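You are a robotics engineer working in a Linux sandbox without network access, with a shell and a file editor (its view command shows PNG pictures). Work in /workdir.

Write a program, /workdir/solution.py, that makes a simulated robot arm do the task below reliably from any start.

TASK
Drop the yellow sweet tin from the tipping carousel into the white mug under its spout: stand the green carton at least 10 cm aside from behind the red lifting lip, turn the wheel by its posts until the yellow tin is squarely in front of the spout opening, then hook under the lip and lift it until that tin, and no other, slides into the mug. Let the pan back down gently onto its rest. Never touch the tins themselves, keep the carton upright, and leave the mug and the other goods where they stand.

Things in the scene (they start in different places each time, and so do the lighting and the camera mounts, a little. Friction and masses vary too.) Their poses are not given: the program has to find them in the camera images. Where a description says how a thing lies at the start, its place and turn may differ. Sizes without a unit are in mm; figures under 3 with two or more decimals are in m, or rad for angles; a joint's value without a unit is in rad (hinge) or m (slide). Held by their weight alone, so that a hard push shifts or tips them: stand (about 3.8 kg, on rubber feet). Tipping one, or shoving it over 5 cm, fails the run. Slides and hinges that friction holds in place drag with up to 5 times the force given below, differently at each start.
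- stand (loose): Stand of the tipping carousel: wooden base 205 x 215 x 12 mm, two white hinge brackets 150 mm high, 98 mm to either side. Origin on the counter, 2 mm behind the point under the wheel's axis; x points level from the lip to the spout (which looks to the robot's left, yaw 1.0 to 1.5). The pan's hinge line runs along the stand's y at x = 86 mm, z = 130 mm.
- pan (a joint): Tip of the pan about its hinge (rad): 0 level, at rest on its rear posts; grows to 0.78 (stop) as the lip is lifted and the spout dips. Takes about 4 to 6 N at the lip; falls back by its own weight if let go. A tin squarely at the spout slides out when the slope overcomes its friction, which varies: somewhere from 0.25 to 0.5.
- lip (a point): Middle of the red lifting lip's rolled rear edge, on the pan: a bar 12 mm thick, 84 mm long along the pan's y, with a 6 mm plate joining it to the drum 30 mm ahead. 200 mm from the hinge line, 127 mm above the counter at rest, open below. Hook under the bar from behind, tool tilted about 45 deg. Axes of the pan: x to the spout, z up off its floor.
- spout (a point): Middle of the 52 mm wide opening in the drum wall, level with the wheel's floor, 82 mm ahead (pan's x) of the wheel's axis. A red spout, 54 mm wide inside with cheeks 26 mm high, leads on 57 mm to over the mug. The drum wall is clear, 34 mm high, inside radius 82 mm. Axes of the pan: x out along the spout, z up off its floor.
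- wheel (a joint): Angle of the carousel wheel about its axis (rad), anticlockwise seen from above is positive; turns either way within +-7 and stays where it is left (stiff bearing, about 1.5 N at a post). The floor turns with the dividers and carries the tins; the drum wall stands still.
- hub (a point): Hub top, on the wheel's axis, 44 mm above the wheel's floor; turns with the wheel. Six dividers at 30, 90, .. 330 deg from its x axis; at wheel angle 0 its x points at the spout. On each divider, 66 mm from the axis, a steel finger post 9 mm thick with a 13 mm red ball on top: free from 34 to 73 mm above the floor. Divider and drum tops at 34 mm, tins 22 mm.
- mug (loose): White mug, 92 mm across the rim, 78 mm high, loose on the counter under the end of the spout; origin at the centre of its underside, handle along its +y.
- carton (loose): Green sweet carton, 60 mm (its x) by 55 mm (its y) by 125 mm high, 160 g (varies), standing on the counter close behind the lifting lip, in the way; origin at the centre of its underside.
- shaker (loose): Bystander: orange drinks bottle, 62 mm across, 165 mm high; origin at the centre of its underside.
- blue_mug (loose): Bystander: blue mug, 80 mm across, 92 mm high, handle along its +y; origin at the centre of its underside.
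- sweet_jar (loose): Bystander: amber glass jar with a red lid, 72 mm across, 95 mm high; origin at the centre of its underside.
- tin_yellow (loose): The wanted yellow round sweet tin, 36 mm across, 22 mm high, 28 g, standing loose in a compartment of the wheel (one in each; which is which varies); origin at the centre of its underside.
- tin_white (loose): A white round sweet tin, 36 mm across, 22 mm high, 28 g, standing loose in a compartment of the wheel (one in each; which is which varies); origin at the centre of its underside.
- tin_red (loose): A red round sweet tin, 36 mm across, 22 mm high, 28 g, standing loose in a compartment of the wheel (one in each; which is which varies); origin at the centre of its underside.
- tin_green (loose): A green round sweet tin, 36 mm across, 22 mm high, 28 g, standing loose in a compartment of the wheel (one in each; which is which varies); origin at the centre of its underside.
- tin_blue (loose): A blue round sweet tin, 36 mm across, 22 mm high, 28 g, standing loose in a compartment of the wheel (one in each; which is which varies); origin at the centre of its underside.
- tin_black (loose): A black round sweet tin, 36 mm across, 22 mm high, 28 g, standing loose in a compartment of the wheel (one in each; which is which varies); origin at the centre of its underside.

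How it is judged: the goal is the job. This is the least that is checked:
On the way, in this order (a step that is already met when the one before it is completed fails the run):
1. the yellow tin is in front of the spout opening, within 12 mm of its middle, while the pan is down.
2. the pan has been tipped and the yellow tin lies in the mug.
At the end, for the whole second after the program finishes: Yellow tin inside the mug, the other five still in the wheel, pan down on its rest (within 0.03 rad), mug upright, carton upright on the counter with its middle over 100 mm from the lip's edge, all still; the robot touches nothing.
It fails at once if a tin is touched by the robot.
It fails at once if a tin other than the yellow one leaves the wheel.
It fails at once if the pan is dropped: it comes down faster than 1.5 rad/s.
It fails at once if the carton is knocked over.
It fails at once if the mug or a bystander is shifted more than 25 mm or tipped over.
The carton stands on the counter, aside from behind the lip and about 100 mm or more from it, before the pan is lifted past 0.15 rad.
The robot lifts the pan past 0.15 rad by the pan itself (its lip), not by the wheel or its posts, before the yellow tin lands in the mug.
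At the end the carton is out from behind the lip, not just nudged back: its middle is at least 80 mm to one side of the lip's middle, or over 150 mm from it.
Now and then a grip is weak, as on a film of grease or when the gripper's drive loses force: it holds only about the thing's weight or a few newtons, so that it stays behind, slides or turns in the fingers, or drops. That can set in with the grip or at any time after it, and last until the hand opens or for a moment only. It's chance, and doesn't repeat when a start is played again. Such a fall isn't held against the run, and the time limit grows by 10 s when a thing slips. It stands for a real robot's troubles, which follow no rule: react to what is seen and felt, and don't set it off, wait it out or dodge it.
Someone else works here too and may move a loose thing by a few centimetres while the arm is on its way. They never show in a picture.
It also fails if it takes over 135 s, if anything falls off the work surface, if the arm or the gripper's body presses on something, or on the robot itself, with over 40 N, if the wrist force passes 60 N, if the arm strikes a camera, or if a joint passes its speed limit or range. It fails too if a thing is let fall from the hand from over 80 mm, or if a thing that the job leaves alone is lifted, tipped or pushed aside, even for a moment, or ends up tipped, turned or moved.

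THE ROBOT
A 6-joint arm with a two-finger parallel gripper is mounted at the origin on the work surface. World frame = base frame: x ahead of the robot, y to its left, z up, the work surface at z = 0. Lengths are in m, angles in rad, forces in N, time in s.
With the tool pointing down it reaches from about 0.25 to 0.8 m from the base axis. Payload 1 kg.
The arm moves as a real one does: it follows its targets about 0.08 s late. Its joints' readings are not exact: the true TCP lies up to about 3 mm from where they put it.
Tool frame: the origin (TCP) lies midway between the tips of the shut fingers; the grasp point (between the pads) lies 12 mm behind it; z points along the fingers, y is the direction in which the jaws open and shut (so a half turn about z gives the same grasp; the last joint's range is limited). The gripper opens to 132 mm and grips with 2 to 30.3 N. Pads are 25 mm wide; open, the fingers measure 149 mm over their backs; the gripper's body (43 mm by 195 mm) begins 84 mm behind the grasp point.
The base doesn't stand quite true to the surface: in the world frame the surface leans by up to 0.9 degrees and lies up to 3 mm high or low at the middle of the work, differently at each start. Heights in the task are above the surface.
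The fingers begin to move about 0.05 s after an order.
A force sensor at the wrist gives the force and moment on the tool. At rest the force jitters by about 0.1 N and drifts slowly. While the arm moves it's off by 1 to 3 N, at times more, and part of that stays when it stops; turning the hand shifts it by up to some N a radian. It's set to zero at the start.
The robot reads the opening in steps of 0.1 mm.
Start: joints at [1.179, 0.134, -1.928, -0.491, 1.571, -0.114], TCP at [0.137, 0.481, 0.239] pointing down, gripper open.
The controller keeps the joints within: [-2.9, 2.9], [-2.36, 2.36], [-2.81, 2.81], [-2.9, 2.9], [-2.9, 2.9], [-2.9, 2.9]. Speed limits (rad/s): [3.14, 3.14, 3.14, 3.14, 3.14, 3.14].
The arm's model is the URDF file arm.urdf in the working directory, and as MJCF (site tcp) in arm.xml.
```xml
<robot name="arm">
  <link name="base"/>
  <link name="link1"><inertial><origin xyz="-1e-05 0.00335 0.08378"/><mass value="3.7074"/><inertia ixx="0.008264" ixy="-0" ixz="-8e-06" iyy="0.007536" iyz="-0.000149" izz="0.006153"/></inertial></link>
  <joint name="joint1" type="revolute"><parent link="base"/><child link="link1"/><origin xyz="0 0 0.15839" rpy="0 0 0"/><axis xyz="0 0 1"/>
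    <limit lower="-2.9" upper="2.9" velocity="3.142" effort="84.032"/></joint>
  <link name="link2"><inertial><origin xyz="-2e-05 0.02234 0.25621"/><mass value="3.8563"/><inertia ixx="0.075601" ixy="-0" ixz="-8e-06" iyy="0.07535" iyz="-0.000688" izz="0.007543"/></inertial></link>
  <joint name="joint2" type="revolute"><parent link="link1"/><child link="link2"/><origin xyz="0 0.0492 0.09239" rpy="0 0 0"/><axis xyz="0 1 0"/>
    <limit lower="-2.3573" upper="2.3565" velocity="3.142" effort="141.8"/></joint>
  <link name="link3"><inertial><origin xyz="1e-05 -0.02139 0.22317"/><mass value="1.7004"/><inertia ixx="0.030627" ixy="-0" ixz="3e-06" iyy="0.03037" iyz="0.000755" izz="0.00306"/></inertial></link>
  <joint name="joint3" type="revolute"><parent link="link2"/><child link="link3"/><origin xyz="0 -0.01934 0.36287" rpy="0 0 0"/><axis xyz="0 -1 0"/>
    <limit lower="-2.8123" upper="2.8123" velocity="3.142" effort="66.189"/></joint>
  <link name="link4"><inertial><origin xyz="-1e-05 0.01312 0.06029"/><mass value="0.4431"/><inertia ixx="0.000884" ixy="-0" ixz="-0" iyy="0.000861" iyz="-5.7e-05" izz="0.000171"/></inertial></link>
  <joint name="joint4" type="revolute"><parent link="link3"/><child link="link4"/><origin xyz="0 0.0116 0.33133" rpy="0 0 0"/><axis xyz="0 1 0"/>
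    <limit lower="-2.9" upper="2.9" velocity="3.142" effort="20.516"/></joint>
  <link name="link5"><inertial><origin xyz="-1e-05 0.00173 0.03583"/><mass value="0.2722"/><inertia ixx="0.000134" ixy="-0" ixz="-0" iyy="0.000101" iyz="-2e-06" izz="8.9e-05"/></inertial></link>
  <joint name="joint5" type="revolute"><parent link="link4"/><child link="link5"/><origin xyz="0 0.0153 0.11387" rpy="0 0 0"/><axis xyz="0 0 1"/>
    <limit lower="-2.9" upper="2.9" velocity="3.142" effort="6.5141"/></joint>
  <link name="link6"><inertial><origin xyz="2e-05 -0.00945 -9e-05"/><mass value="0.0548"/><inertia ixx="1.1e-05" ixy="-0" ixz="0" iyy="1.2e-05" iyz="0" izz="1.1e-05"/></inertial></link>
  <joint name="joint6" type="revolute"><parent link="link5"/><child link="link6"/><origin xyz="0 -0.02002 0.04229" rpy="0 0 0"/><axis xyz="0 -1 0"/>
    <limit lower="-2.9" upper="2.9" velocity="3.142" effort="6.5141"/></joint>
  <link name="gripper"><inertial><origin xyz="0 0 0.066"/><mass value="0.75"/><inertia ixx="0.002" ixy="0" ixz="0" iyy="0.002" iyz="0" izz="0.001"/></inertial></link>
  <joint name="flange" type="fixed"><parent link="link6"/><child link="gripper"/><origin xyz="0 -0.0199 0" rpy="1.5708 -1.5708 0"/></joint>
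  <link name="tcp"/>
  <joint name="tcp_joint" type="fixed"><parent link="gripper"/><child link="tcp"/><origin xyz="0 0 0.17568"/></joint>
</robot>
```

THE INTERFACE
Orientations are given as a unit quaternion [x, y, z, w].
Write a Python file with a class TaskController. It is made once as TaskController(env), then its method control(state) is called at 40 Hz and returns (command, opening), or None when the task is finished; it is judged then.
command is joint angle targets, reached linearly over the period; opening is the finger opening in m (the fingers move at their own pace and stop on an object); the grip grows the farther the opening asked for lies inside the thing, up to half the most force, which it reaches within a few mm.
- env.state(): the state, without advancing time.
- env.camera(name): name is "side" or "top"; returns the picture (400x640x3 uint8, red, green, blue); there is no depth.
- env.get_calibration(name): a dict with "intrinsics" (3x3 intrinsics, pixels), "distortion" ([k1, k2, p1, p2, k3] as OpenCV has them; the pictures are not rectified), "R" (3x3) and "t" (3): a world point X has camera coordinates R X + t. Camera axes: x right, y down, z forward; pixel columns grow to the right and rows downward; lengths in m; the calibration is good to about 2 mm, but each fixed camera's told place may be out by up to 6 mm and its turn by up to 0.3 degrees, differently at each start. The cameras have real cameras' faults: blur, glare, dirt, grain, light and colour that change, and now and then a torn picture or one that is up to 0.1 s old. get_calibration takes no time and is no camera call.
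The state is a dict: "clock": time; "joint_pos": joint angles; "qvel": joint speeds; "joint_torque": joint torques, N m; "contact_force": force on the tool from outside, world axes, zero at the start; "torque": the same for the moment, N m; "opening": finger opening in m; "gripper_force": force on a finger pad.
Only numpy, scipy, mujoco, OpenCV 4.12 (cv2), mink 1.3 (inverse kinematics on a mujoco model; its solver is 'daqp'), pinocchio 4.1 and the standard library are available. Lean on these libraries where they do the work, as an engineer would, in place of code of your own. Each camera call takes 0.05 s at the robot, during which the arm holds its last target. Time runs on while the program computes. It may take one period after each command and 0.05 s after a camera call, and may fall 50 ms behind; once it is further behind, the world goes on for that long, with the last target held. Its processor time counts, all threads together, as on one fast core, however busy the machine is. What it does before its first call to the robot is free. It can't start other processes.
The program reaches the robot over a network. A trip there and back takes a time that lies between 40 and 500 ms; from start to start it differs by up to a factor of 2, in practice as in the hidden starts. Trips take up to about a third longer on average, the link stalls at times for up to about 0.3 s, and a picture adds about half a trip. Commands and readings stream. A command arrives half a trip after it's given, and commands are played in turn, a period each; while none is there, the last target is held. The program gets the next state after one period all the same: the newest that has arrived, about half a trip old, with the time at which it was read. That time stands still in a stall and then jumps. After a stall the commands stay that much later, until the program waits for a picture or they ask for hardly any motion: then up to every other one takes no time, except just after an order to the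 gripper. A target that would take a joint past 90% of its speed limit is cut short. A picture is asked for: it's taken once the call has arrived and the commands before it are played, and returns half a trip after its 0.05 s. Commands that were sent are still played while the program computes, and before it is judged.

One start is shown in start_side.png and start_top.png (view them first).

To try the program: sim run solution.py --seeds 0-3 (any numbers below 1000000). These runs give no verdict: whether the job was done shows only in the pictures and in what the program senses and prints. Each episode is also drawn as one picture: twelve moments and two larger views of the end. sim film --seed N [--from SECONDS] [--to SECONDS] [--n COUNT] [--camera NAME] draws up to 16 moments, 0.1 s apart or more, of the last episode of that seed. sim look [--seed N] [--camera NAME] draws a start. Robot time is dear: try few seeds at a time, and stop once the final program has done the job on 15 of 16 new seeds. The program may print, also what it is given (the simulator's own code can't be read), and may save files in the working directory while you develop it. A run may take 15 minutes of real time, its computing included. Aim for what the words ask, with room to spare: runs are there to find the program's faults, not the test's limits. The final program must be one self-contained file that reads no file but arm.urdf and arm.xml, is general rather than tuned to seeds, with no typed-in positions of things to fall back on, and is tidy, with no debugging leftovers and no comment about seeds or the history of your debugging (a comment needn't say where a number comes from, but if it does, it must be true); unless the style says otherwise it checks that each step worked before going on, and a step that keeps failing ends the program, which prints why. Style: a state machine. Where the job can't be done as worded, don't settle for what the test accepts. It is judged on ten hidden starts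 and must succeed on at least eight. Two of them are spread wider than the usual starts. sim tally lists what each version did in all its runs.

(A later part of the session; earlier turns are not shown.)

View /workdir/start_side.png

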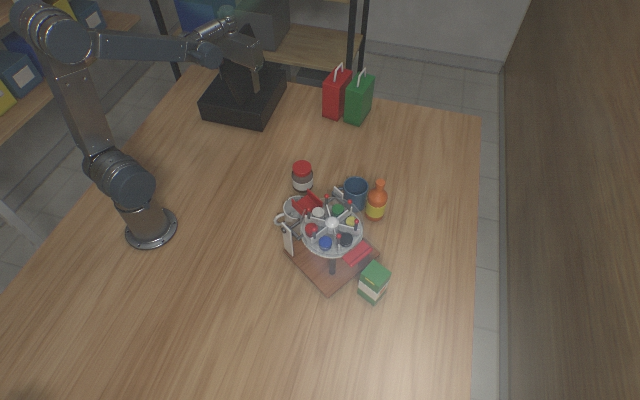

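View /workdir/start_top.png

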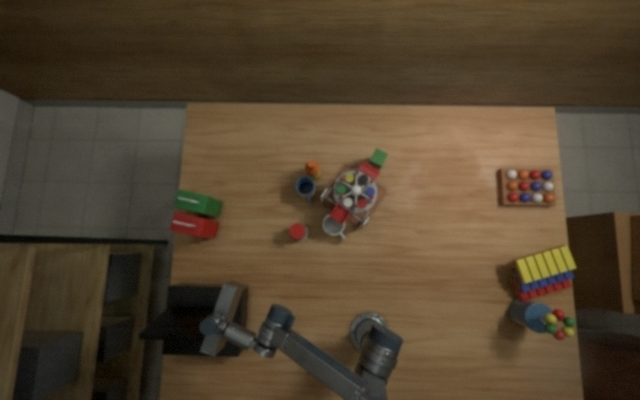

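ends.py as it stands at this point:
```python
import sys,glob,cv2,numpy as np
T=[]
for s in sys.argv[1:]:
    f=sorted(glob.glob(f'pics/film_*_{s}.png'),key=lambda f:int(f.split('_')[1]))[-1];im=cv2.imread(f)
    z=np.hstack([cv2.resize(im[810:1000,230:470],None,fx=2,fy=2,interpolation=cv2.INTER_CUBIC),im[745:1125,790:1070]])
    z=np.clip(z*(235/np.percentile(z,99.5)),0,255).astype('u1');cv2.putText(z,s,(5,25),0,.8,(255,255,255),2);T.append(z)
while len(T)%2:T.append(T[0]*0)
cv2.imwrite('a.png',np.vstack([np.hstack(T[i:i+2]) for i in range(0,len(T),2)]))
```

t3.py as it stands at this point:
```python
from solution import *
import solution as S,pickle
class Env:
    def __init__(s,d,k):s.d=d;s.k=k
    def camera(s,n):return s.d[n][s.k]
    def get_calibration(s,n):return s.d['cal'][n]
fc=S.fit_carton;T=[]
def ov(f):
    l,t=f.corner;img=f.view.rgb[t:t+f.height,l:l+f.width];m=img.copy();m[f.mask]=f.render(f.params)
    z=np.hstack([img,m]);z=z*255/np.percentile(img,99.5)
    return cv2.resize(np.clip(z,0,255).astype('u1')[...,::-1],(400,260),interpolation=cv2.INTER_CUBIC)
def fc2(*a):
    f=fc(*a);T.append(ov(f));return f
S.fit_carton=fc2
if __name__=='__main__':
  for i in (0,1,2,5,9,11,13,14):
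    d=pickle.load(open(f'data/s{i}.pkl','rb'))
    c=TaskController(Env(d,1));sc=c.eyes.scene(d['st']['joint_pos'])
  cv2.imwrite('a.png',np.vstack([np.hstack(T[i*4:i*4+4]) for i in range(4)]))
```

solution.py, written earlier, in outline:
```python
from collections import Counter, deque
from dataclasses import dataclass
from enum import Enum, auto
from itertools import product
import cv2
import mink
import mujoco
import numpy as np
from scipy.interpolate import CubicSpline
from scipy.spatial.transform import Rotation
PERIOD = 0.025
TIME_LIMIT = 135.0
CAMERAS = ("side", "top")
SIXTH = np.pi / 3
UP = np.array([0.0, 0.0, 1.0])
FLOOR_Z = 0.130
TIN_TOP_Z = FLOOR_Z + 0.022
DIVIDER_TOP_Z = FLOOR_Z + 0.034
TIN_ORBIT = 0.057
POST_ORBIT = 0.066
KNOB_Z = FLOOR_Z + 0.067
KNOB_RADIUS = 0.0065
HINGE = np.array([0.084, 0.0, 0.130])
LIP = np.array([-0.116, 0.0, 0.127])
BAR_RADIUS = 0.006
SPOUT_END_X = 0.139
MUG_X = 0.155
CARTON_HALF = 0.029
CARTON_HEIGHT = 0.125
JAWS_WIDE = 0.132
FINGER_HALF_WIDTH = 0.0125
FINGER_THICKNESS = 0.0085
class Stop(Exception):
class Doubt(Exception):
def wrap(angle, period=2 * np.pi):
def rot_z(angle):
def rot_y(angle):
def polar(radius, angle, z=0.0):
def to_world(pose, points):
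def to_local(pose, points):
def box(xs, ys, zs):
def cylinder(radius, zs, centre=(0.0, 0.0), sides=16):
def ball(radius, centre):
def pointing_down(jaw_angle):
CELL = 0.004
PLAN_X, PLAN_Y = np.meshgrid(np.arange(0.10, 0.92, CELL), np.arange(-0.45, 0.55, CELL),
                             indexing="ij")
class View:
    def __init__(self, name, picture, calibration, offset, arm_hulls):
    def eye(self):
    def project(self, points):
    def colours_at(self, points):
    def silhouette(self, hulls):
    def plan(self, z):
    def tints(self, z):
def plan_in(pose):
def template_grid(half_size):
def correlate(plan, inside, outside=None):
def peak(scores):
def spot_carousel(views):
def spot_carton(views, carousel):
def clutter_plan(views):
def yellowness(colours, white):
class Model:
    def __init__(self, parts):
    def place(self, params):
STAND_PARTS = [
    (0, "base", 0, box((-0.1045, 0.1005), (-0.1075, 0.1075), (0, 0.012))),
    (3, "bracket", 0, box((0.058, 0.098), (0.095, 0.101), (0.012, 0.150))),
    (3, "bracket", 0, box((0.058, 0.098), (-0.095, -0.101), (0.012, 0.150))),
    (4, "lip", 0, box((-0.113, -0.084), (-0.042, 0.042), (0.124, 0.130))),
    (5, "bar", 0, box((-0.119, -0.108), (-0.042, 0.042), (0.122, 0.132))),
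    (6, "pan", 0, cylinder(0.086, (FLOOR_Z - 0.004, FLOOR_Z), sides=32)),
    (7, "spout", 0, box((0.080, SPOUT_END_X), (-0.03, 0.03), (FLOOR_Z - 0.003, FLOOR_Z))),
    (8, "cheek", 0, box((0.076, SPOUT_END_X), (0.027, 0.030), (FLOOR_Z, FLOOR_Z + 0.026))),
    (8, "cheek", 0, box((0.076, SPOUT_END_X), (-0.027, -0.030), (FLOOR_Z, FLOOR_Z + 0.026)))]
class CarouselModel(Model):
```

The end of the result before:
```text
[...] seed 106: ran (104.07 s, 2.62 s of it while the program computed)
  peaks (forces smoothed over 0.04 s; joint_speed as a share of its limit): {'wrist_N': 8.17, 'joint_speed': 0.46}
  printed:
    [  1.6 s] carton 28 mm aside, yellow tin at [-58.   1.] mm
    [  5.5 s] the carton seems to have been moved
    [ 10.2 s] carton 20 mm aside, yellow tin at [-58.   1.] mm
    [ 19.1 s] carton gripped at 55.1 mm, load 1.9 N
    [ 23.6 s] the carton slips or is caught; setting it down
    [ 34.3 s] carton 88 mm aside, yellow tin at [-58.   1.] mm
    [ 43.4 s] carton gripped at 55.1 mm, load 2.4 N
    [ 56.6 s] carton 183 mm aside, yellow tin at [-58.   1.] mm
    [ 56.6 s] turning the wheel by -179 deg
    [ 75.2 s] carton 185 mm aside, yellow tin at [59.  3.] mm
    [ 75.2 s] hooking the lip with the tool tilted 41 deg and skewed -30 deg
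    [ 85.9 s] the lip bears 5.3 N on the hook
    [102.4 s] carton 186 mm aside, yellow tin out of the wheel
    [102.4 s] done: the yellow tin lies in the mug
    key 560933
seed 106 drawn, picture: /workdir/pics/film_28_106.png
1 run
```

```bash
cd /workdir; python -m pyflakes solution.py 2>/dev/null; md5sum solution.py; sim run solution.py --seeds 2000-2007 | grep -v -E "drawn|printed"; python ends.py $(seq 2000 2007)
```

View /workdir/a.png

```text
79b3d16b26eb58f8df0d2189eae5f1f2  solution.py
seed 2000: ran (67.29 s, 1.57 s of it while the program computed)
  peaks (forces smoothed over 0.04 s; joint_speed as a share of its limit): {'wrist_N': 11.06, 'joint_speed': 0.46}
    [  1.4 s] carton 6 mm aside, yellow tin at [ 29. -50.] mm
    [ 10.6 s] carton gripped at 55.1 mm, load 2.3 N
    [ 24.6 s] carton 182 mm aside, yellow tin at [ 29. -50.] mm
    [ 24.6 s] turning the wheel by 60 deg
    [ 39.2 s] carton 182 mm aside, yellow tin at [58. -0.] mm
    [ 39.2 s] hooking the lip with the tool tilted 41 deg and skewed -30 deg
    [ 49.4 s] the lip bears 5.0 N on the hook
    [ 65.7 s] carton 182 mm aside, yellow tin out of the wheel
    [ 65.7 s] done: the yellow tin lies in the mug
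seed 2001: ran (69.74 s, 1.38 s of it while the program computed)
  peaks (forces smoothed over 0.04 s; joint_speed as a share of its limit): {'wrist_N': 11.93, 'joint_speed': 0.48}
    [  1.4 s] carton 9 mm aside, yellow tin at [-30. -49.] mm
    [ 10.6 s] carton gripped at 55.3 mm, load 2.3 N
    [ 25.5 s] carton 178 mm aside, yellow tin at [-30. -50.] mm
    [ 25.5 s] turning the wheel by 121 deg
    [ 41.9 s] carton 177 mm aside, yellow tin at [56.  2.] mm
    [ 41.9 s] hooking the lip with the tool tilted 43 deg and skewed -22 deg
    [ 51.9 s] the lip bears 5.1 N on the hook
    [ 68.1 s] carton 177 mm aside, yellow tin out of the wheel
    [ 68.1 s] done: the yellow tin lies in the mug
seed 2002: ran (68.78 s, 1.37 s of it while the program computed)
  peaks (forces smoothed over 0.04 s; joint_speed as a share of its limit): {'wrist_N': 12.04, 'joint_speed': 0.45}
    [  1.3 s] carton 11 mm aside, yellow tin at [-28.  49.] mm
    [ 10.5 s] carton gripped at 55.0 mm, load 1.8 N
    [ 24.7 s] carton 180 mm aside, yellow tin at [-29.  51.] mm
    [ 24.7 s] turning the wheel by -120 deg
    [ 41.3 s] carton 180 mm aside, yellow tin at [56.  2.] mm
    [ 41.3 s] hooking the lip with the tool tilted 45 deg and skewed 0 deg
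    [ 51.1 s] the lip bears 4.5 N on the hook
    [ 67.1 s] carton 180 mm aside, yellow tin out of the wheel
    [ 67.1 s] finished: the yellow tin has gone down the spout, but cannot be seen in the mug
seed 2003: ran (70.68 s, 1.57 s of it while the program computed)
  peaks (forces smoothed over 0.04 s; joint_speed as a share of its limit): {'wrist_N': 10.22, 'joint_speed': 0.45}
    [  1.2 s] carton 9 mm aside, yellow tin at [-58.   2.] mm
    [ 10.4 s] carton gripped at 55.0 mm, load 1.8 N
    [ 24.8 s] carton 183 mm aside, yellow tin at [-58.   2.] mm
    [ 24.8 s] turning the wheel by -178 deg
    [ 42.6 s] carton 183 mm aside, yellow tin at [56.  2.] mm
    [ 42.6 s] hooking the lip with the tool tilted 41 deg and skewed -30 deg
    [ 52.8 s] the lip bears 4.7 N on the hook
    [ 69.0 s] carton 184 mm aside, yellow tin out of the wheel
    [ 69.0 s] done: the yellow tin lies in the mug
seed 2004: ran (66.45 s, 1.32 s of it while the program computed)
  peaks (forces smoothed over 0.04 s; joint_speed as a share of its limit): {'wrist_N': 7.51, 'joint_speed': 0.45}
    [  1.1 s] carton 13 mm aside, yellow tin at [-29.  48.] mm
    [ 10.0 s] carton gripped at 55.0 mm, load 1.4 N
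    [ 23.7 s] carton 181 mm aside, yellow tin at [-29.  48.] mm
    [ 23.7 s] turning the wheel by -121 deg
    [ 39.2 s] carton 181 mm aside, yellow tin at [58. -1.] mm
    [ 39.2 s] hooking the lip with the tool tilted 45 deg and skewed -12 deg
    [ 49.1 s] the lip bears 4.6 N on the hook
    [ 64.9 s] carton 181 mm aside, yellow tin out of the wheel
    [ 64.9 s] done: the yellow tin lies in the mug
seed 2005: ran (67.43 s, 1.43 s of it while the program computed)
  peaks (forces smoothed over 0.04 s; joint_speed as a share of its limit): {'wrist_N': 6.78, 'joint_speed': 0.45}
    [  1.2 s] carton 6 mm aside, yellow tin at [-28. -51.] mm
    [ 10.2 s] carton gripped at 55.3 mm, load 1.6 N
    [ 23.8 s] carton 183 mm aside, yellow tin at [-28. -50.] mm
    [ 23.8 s] turning the wheel by 119 deg
    [ 39.9 s] carton 183 mm aside, yellow tin at [57. -2.] mm
    [ 39.9 s] hooking the lip with the tool tilted 45 deg and skewed 0 deg
    [ 50.0 s] the lip bears 4.4 N on the hook
    [ 65.8 s] carton 183 mm aside, yellow tin out of the wheel
    [ 65.8 s] finished: the yellow tin has gone down the spout, but cannot be seen in the mug
seed 2006: ran (86.53 s, 2.08 s of it while the program computed)
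  peaks (forces smoothed over 0.04 s; joint_speed as a share of its limit): {'wrist_N': 8.45, 'joint_speed': 0.45}
    [  1.4 s] carton 2 mm aside, yellow tin at [-28.  50.] mm
    [ 11.3 s] carton gripped at 55.0 mm, load 2.1 N
    [ 26.5 s] carton 178 mm aside, yellow tin at [-28.  50.] mm
    [ 26.5 s] turning the wheel by -120 deg
    [ 43.3 s] carton 178 mm aside, yellow tin at [58.  5.] mm
    [ 43.3 s] turning the wheel by -5 deg
    [ 57.7 s] carton 178 mm aside, yellow tin at [58.  0.] mm
    [ 57.7 s] hooking the lip with the tool tilted 43 deg and skewed -22 deg
    [ 68.5 s] the lip bears 5.2 N on the hook
    [ 84.8 s] carton 178 mm aside, yellow tin out of the wheel
    [ 84.8 s] done: the yellow tin lies in the mug
seed 2007: ran (74.39 s, 2.97 s of it while the program computed)
  peaks (forces smoothed over 0.04 s; joint_speed as a share of its limit): {'wrist_N': 7.91, 'joint_speed': 0.45}
    [  1.3 s] carton 2 mm aside, yellow tin at [-30.  49.] mm
    [ 10.3 s] carton gripped at 55.0 mm, load 2.2 N
    [ 23.8 s] carton 179 mm aside, yellow tin at [-30.  49.] mm
    [ 23.8 s] turning the wheel by -121 deg
    [ 40.1 s] carton 179 mm aside, yellow tin at [56.  1.] mm
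    [ 40.1 s] hooking the lip with the tool tilted 45 deg and skewed 0 deg
    [ 50.1 s] the lip bears 3.8 N on the hook
    [ 64.9 s] the cameras disagree about the carousel; looking again
    [ 66.3 s] the cameras disagree about the carousel; looking again
    [ 67.6 s] the cameras disagree about the carousel; looking again
    [ 69.0 s] the cameras disagree about the carousel; looking again
    [ 70.3 s] the cameras disagree about the carousel; looking again
    [ 71.7 s] stopped: the cameras disagree about the carousel
8 run
```

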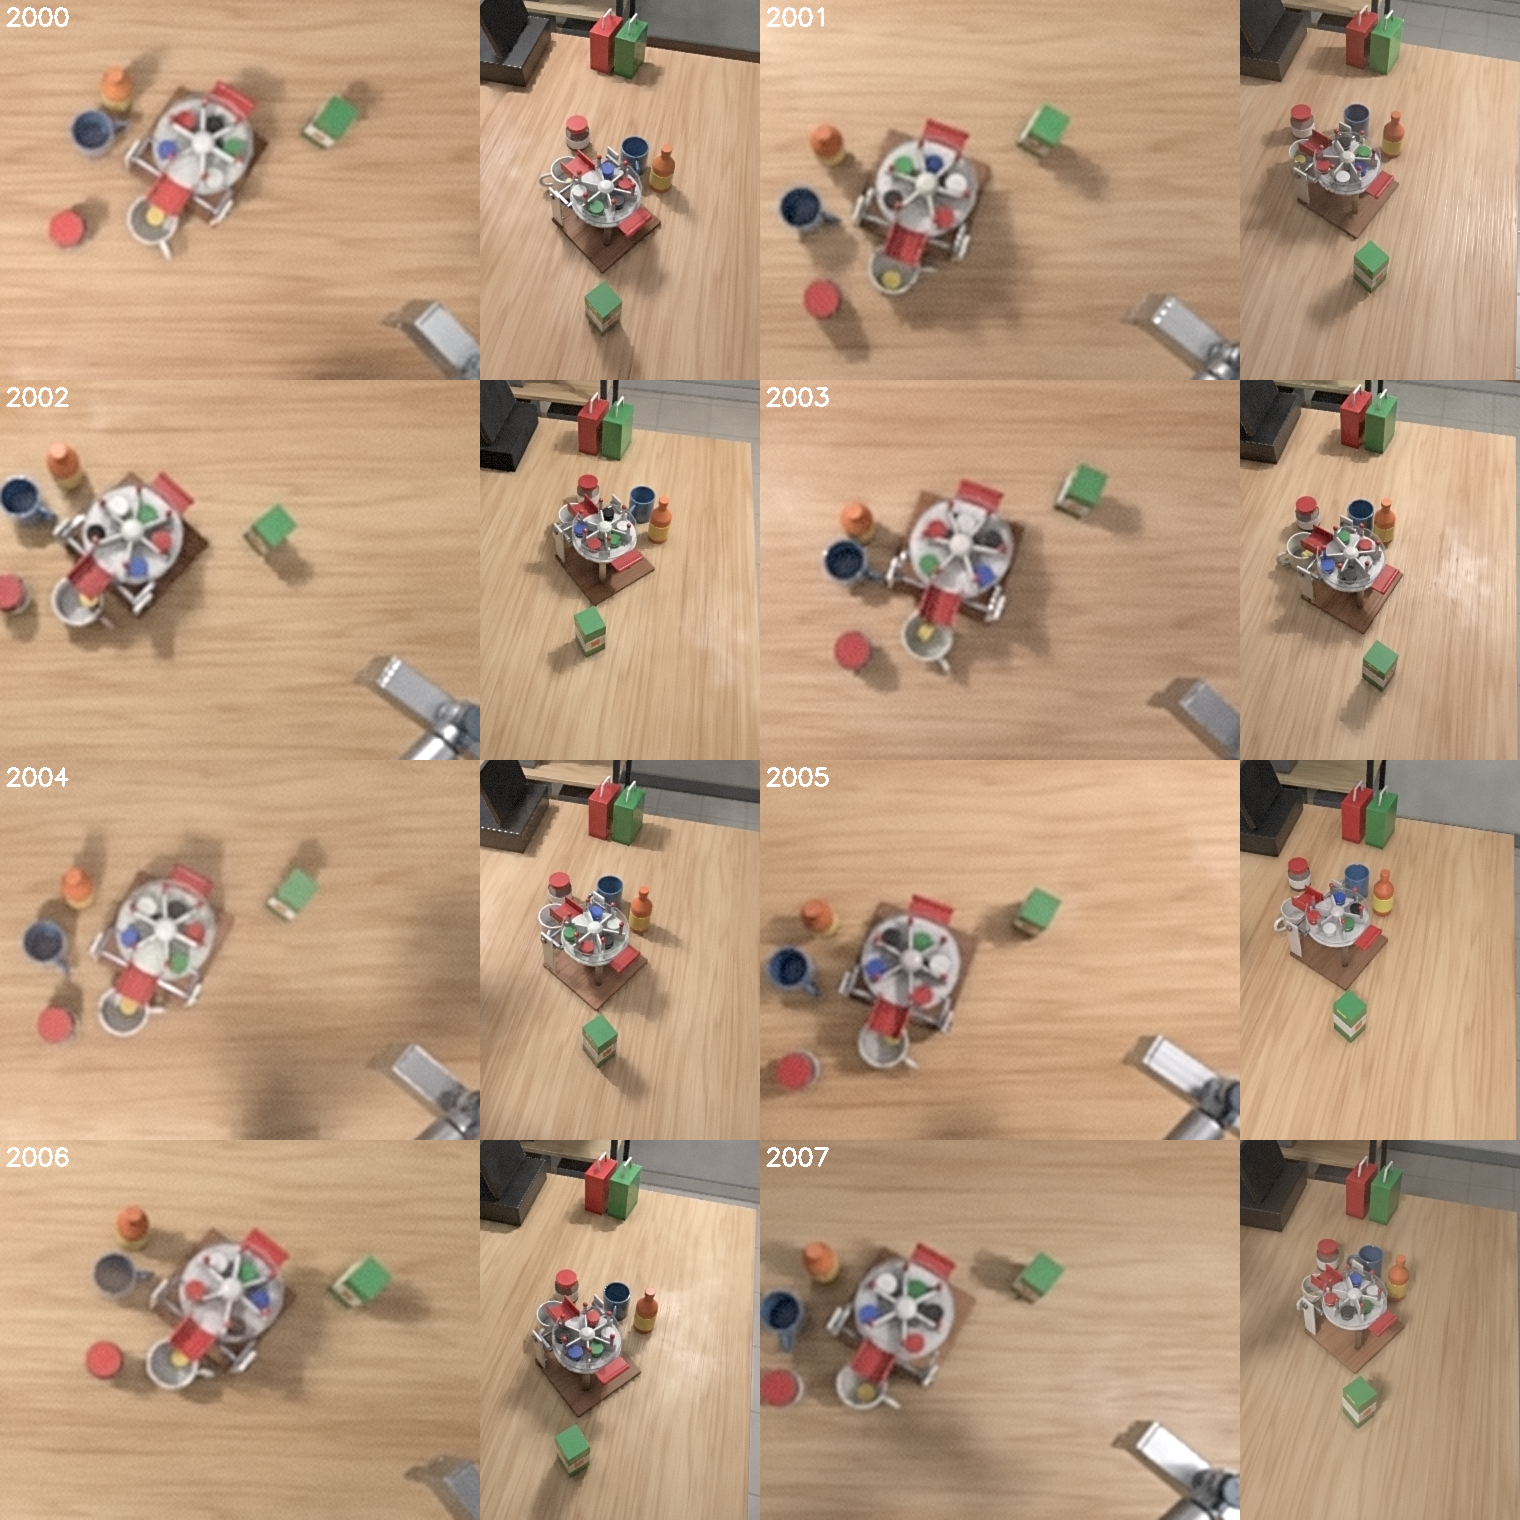

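```bash
cd /workdir; cat solution.py devtail.py > dev.py; sim run dev.py --seeds 2007-2007 | tee r.log | tail -8; cat > t8.py <<'E'
from solution import *
import pickle,glob,sys
from t3 import ov
np.set_printoptions(precision=1,suppress=True,linewidth=200)
d=pickle.load(open(f'data/r_{sys.argv[1]}.pkl','rb'));P=d['pics'];A=Arm();M=CarouselModel();T=[]
k=[i-1 for i,p in enumerate(P) if p[1]=='top']
for i in k[:5]:
    V=[View(p[1],p[2],d['cal'][p[1]],np.zeros(3),A.hulls(p[3])) for p in P[i:i+2]]
    print(spot_carousel(V)*[1e3,1e3,57.3])
    for f in fit_carousel(V,M):print('  ',f.params[:2]*1e3,np.degrees(f.params[2:4]),f.params[4:]*1e3,round(f.misfit,2));T.append(ov(f))
while len(T)%4:T.append(T[0]*0)
cv2.imwrite('a.png',np.vstack([np.hstack(T[i:i+4]) for i in range(0,len(T),4)]))
E
OMP_NUM_THREADS=1 python t8.py $(grep -oP 'key \K\d+' r.log)
```

View /workdir/a.png

```text
    [ 66.6 s] the cameras disagree about the carousel; looking again
    [ 67.9 s] the cameras disagree about the carousel; looking again
    [ 69.2 s] the cameras disagree about the carousel; looking again
    [ 70.5 s] the cameras disagree about the carousel; looking again
    [ 71.9 s] stopped: the cameras disagree about the carousel
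    key 541962
seed 2007 drawn, picture: /workdir/pics/film_37_2007.png
1 run
[528. 166. 152.]
   [527.9 163.9] [150.2  27.6] [ 1.3  3.1  1.   2.4 -0.5  1.7 -1.8  3.4  0.1  3.3  0.3  2.8] 0.32
   [526.2 170. ] [149.8  28.3] [ 3.9  6.5 -0.5 -1.1 -2.3  0.8 -1.   2.   0.5  2.7  2.7  3.2] 0.26
[524. 162. 152.]
   [527.8 163.9] [150.2  27.5] [ 1.2  2.9  1.2  2.6 -0.4  1.7 -1.7  3.4 -0.1  3.4  0.3  2.7] 0.33
   [526.1 170.5] [150.   28.3] [ 3.7  6.9 -1.8 -0.4 -2.4  1.2 -0.7  2.5  0.7  2.7  3.3  3. ] 0.24
[524. 162. 152.]
   [527.9 163.7] [150.2  29.1] [ 1.   3.4  0.4  2.2 -0.   1.8 -1.1  3.1 -2.8  3.6 -0.8  2.9] 0.31
   [525.9 169.9] [149.9  29.9] [-0.6  1.5  0.3  0.1 -2.   0.8 -2.   1.8 -6.9  2.3  0.2  2.9] 0.26
[524. 162. 152.]
   [527.5 163.5] [150.   28.9] [ -1.7   8.2   5.9   8.9  -7.6   0.8   4.2 -13.   -8.6  -6.1  -9.5  -5.8] 0.31
   [524.3 168.5] [150.1   3.6] [ 4.6  6.1  6.2 -5.8  0.3 10.6  4.5 12.  -9.   9.7  3.2 -4.9] 0.35
[524. 162. 152.]
   [527.7 163.6] [150.1  28.9] [ -2.1   8.3   6.   10.8  -7.4   2.4   4.4 -12.9  -8.5  -6.2  -9.5  -5.5] 0.31
   [524.4 168.6] [150.1   4.3] [ 4.7  5.7  8.5 -4.5  0.9 10.2  4.8 11.4 -9.4  9.7  3.5 -5.7] 0.35
```

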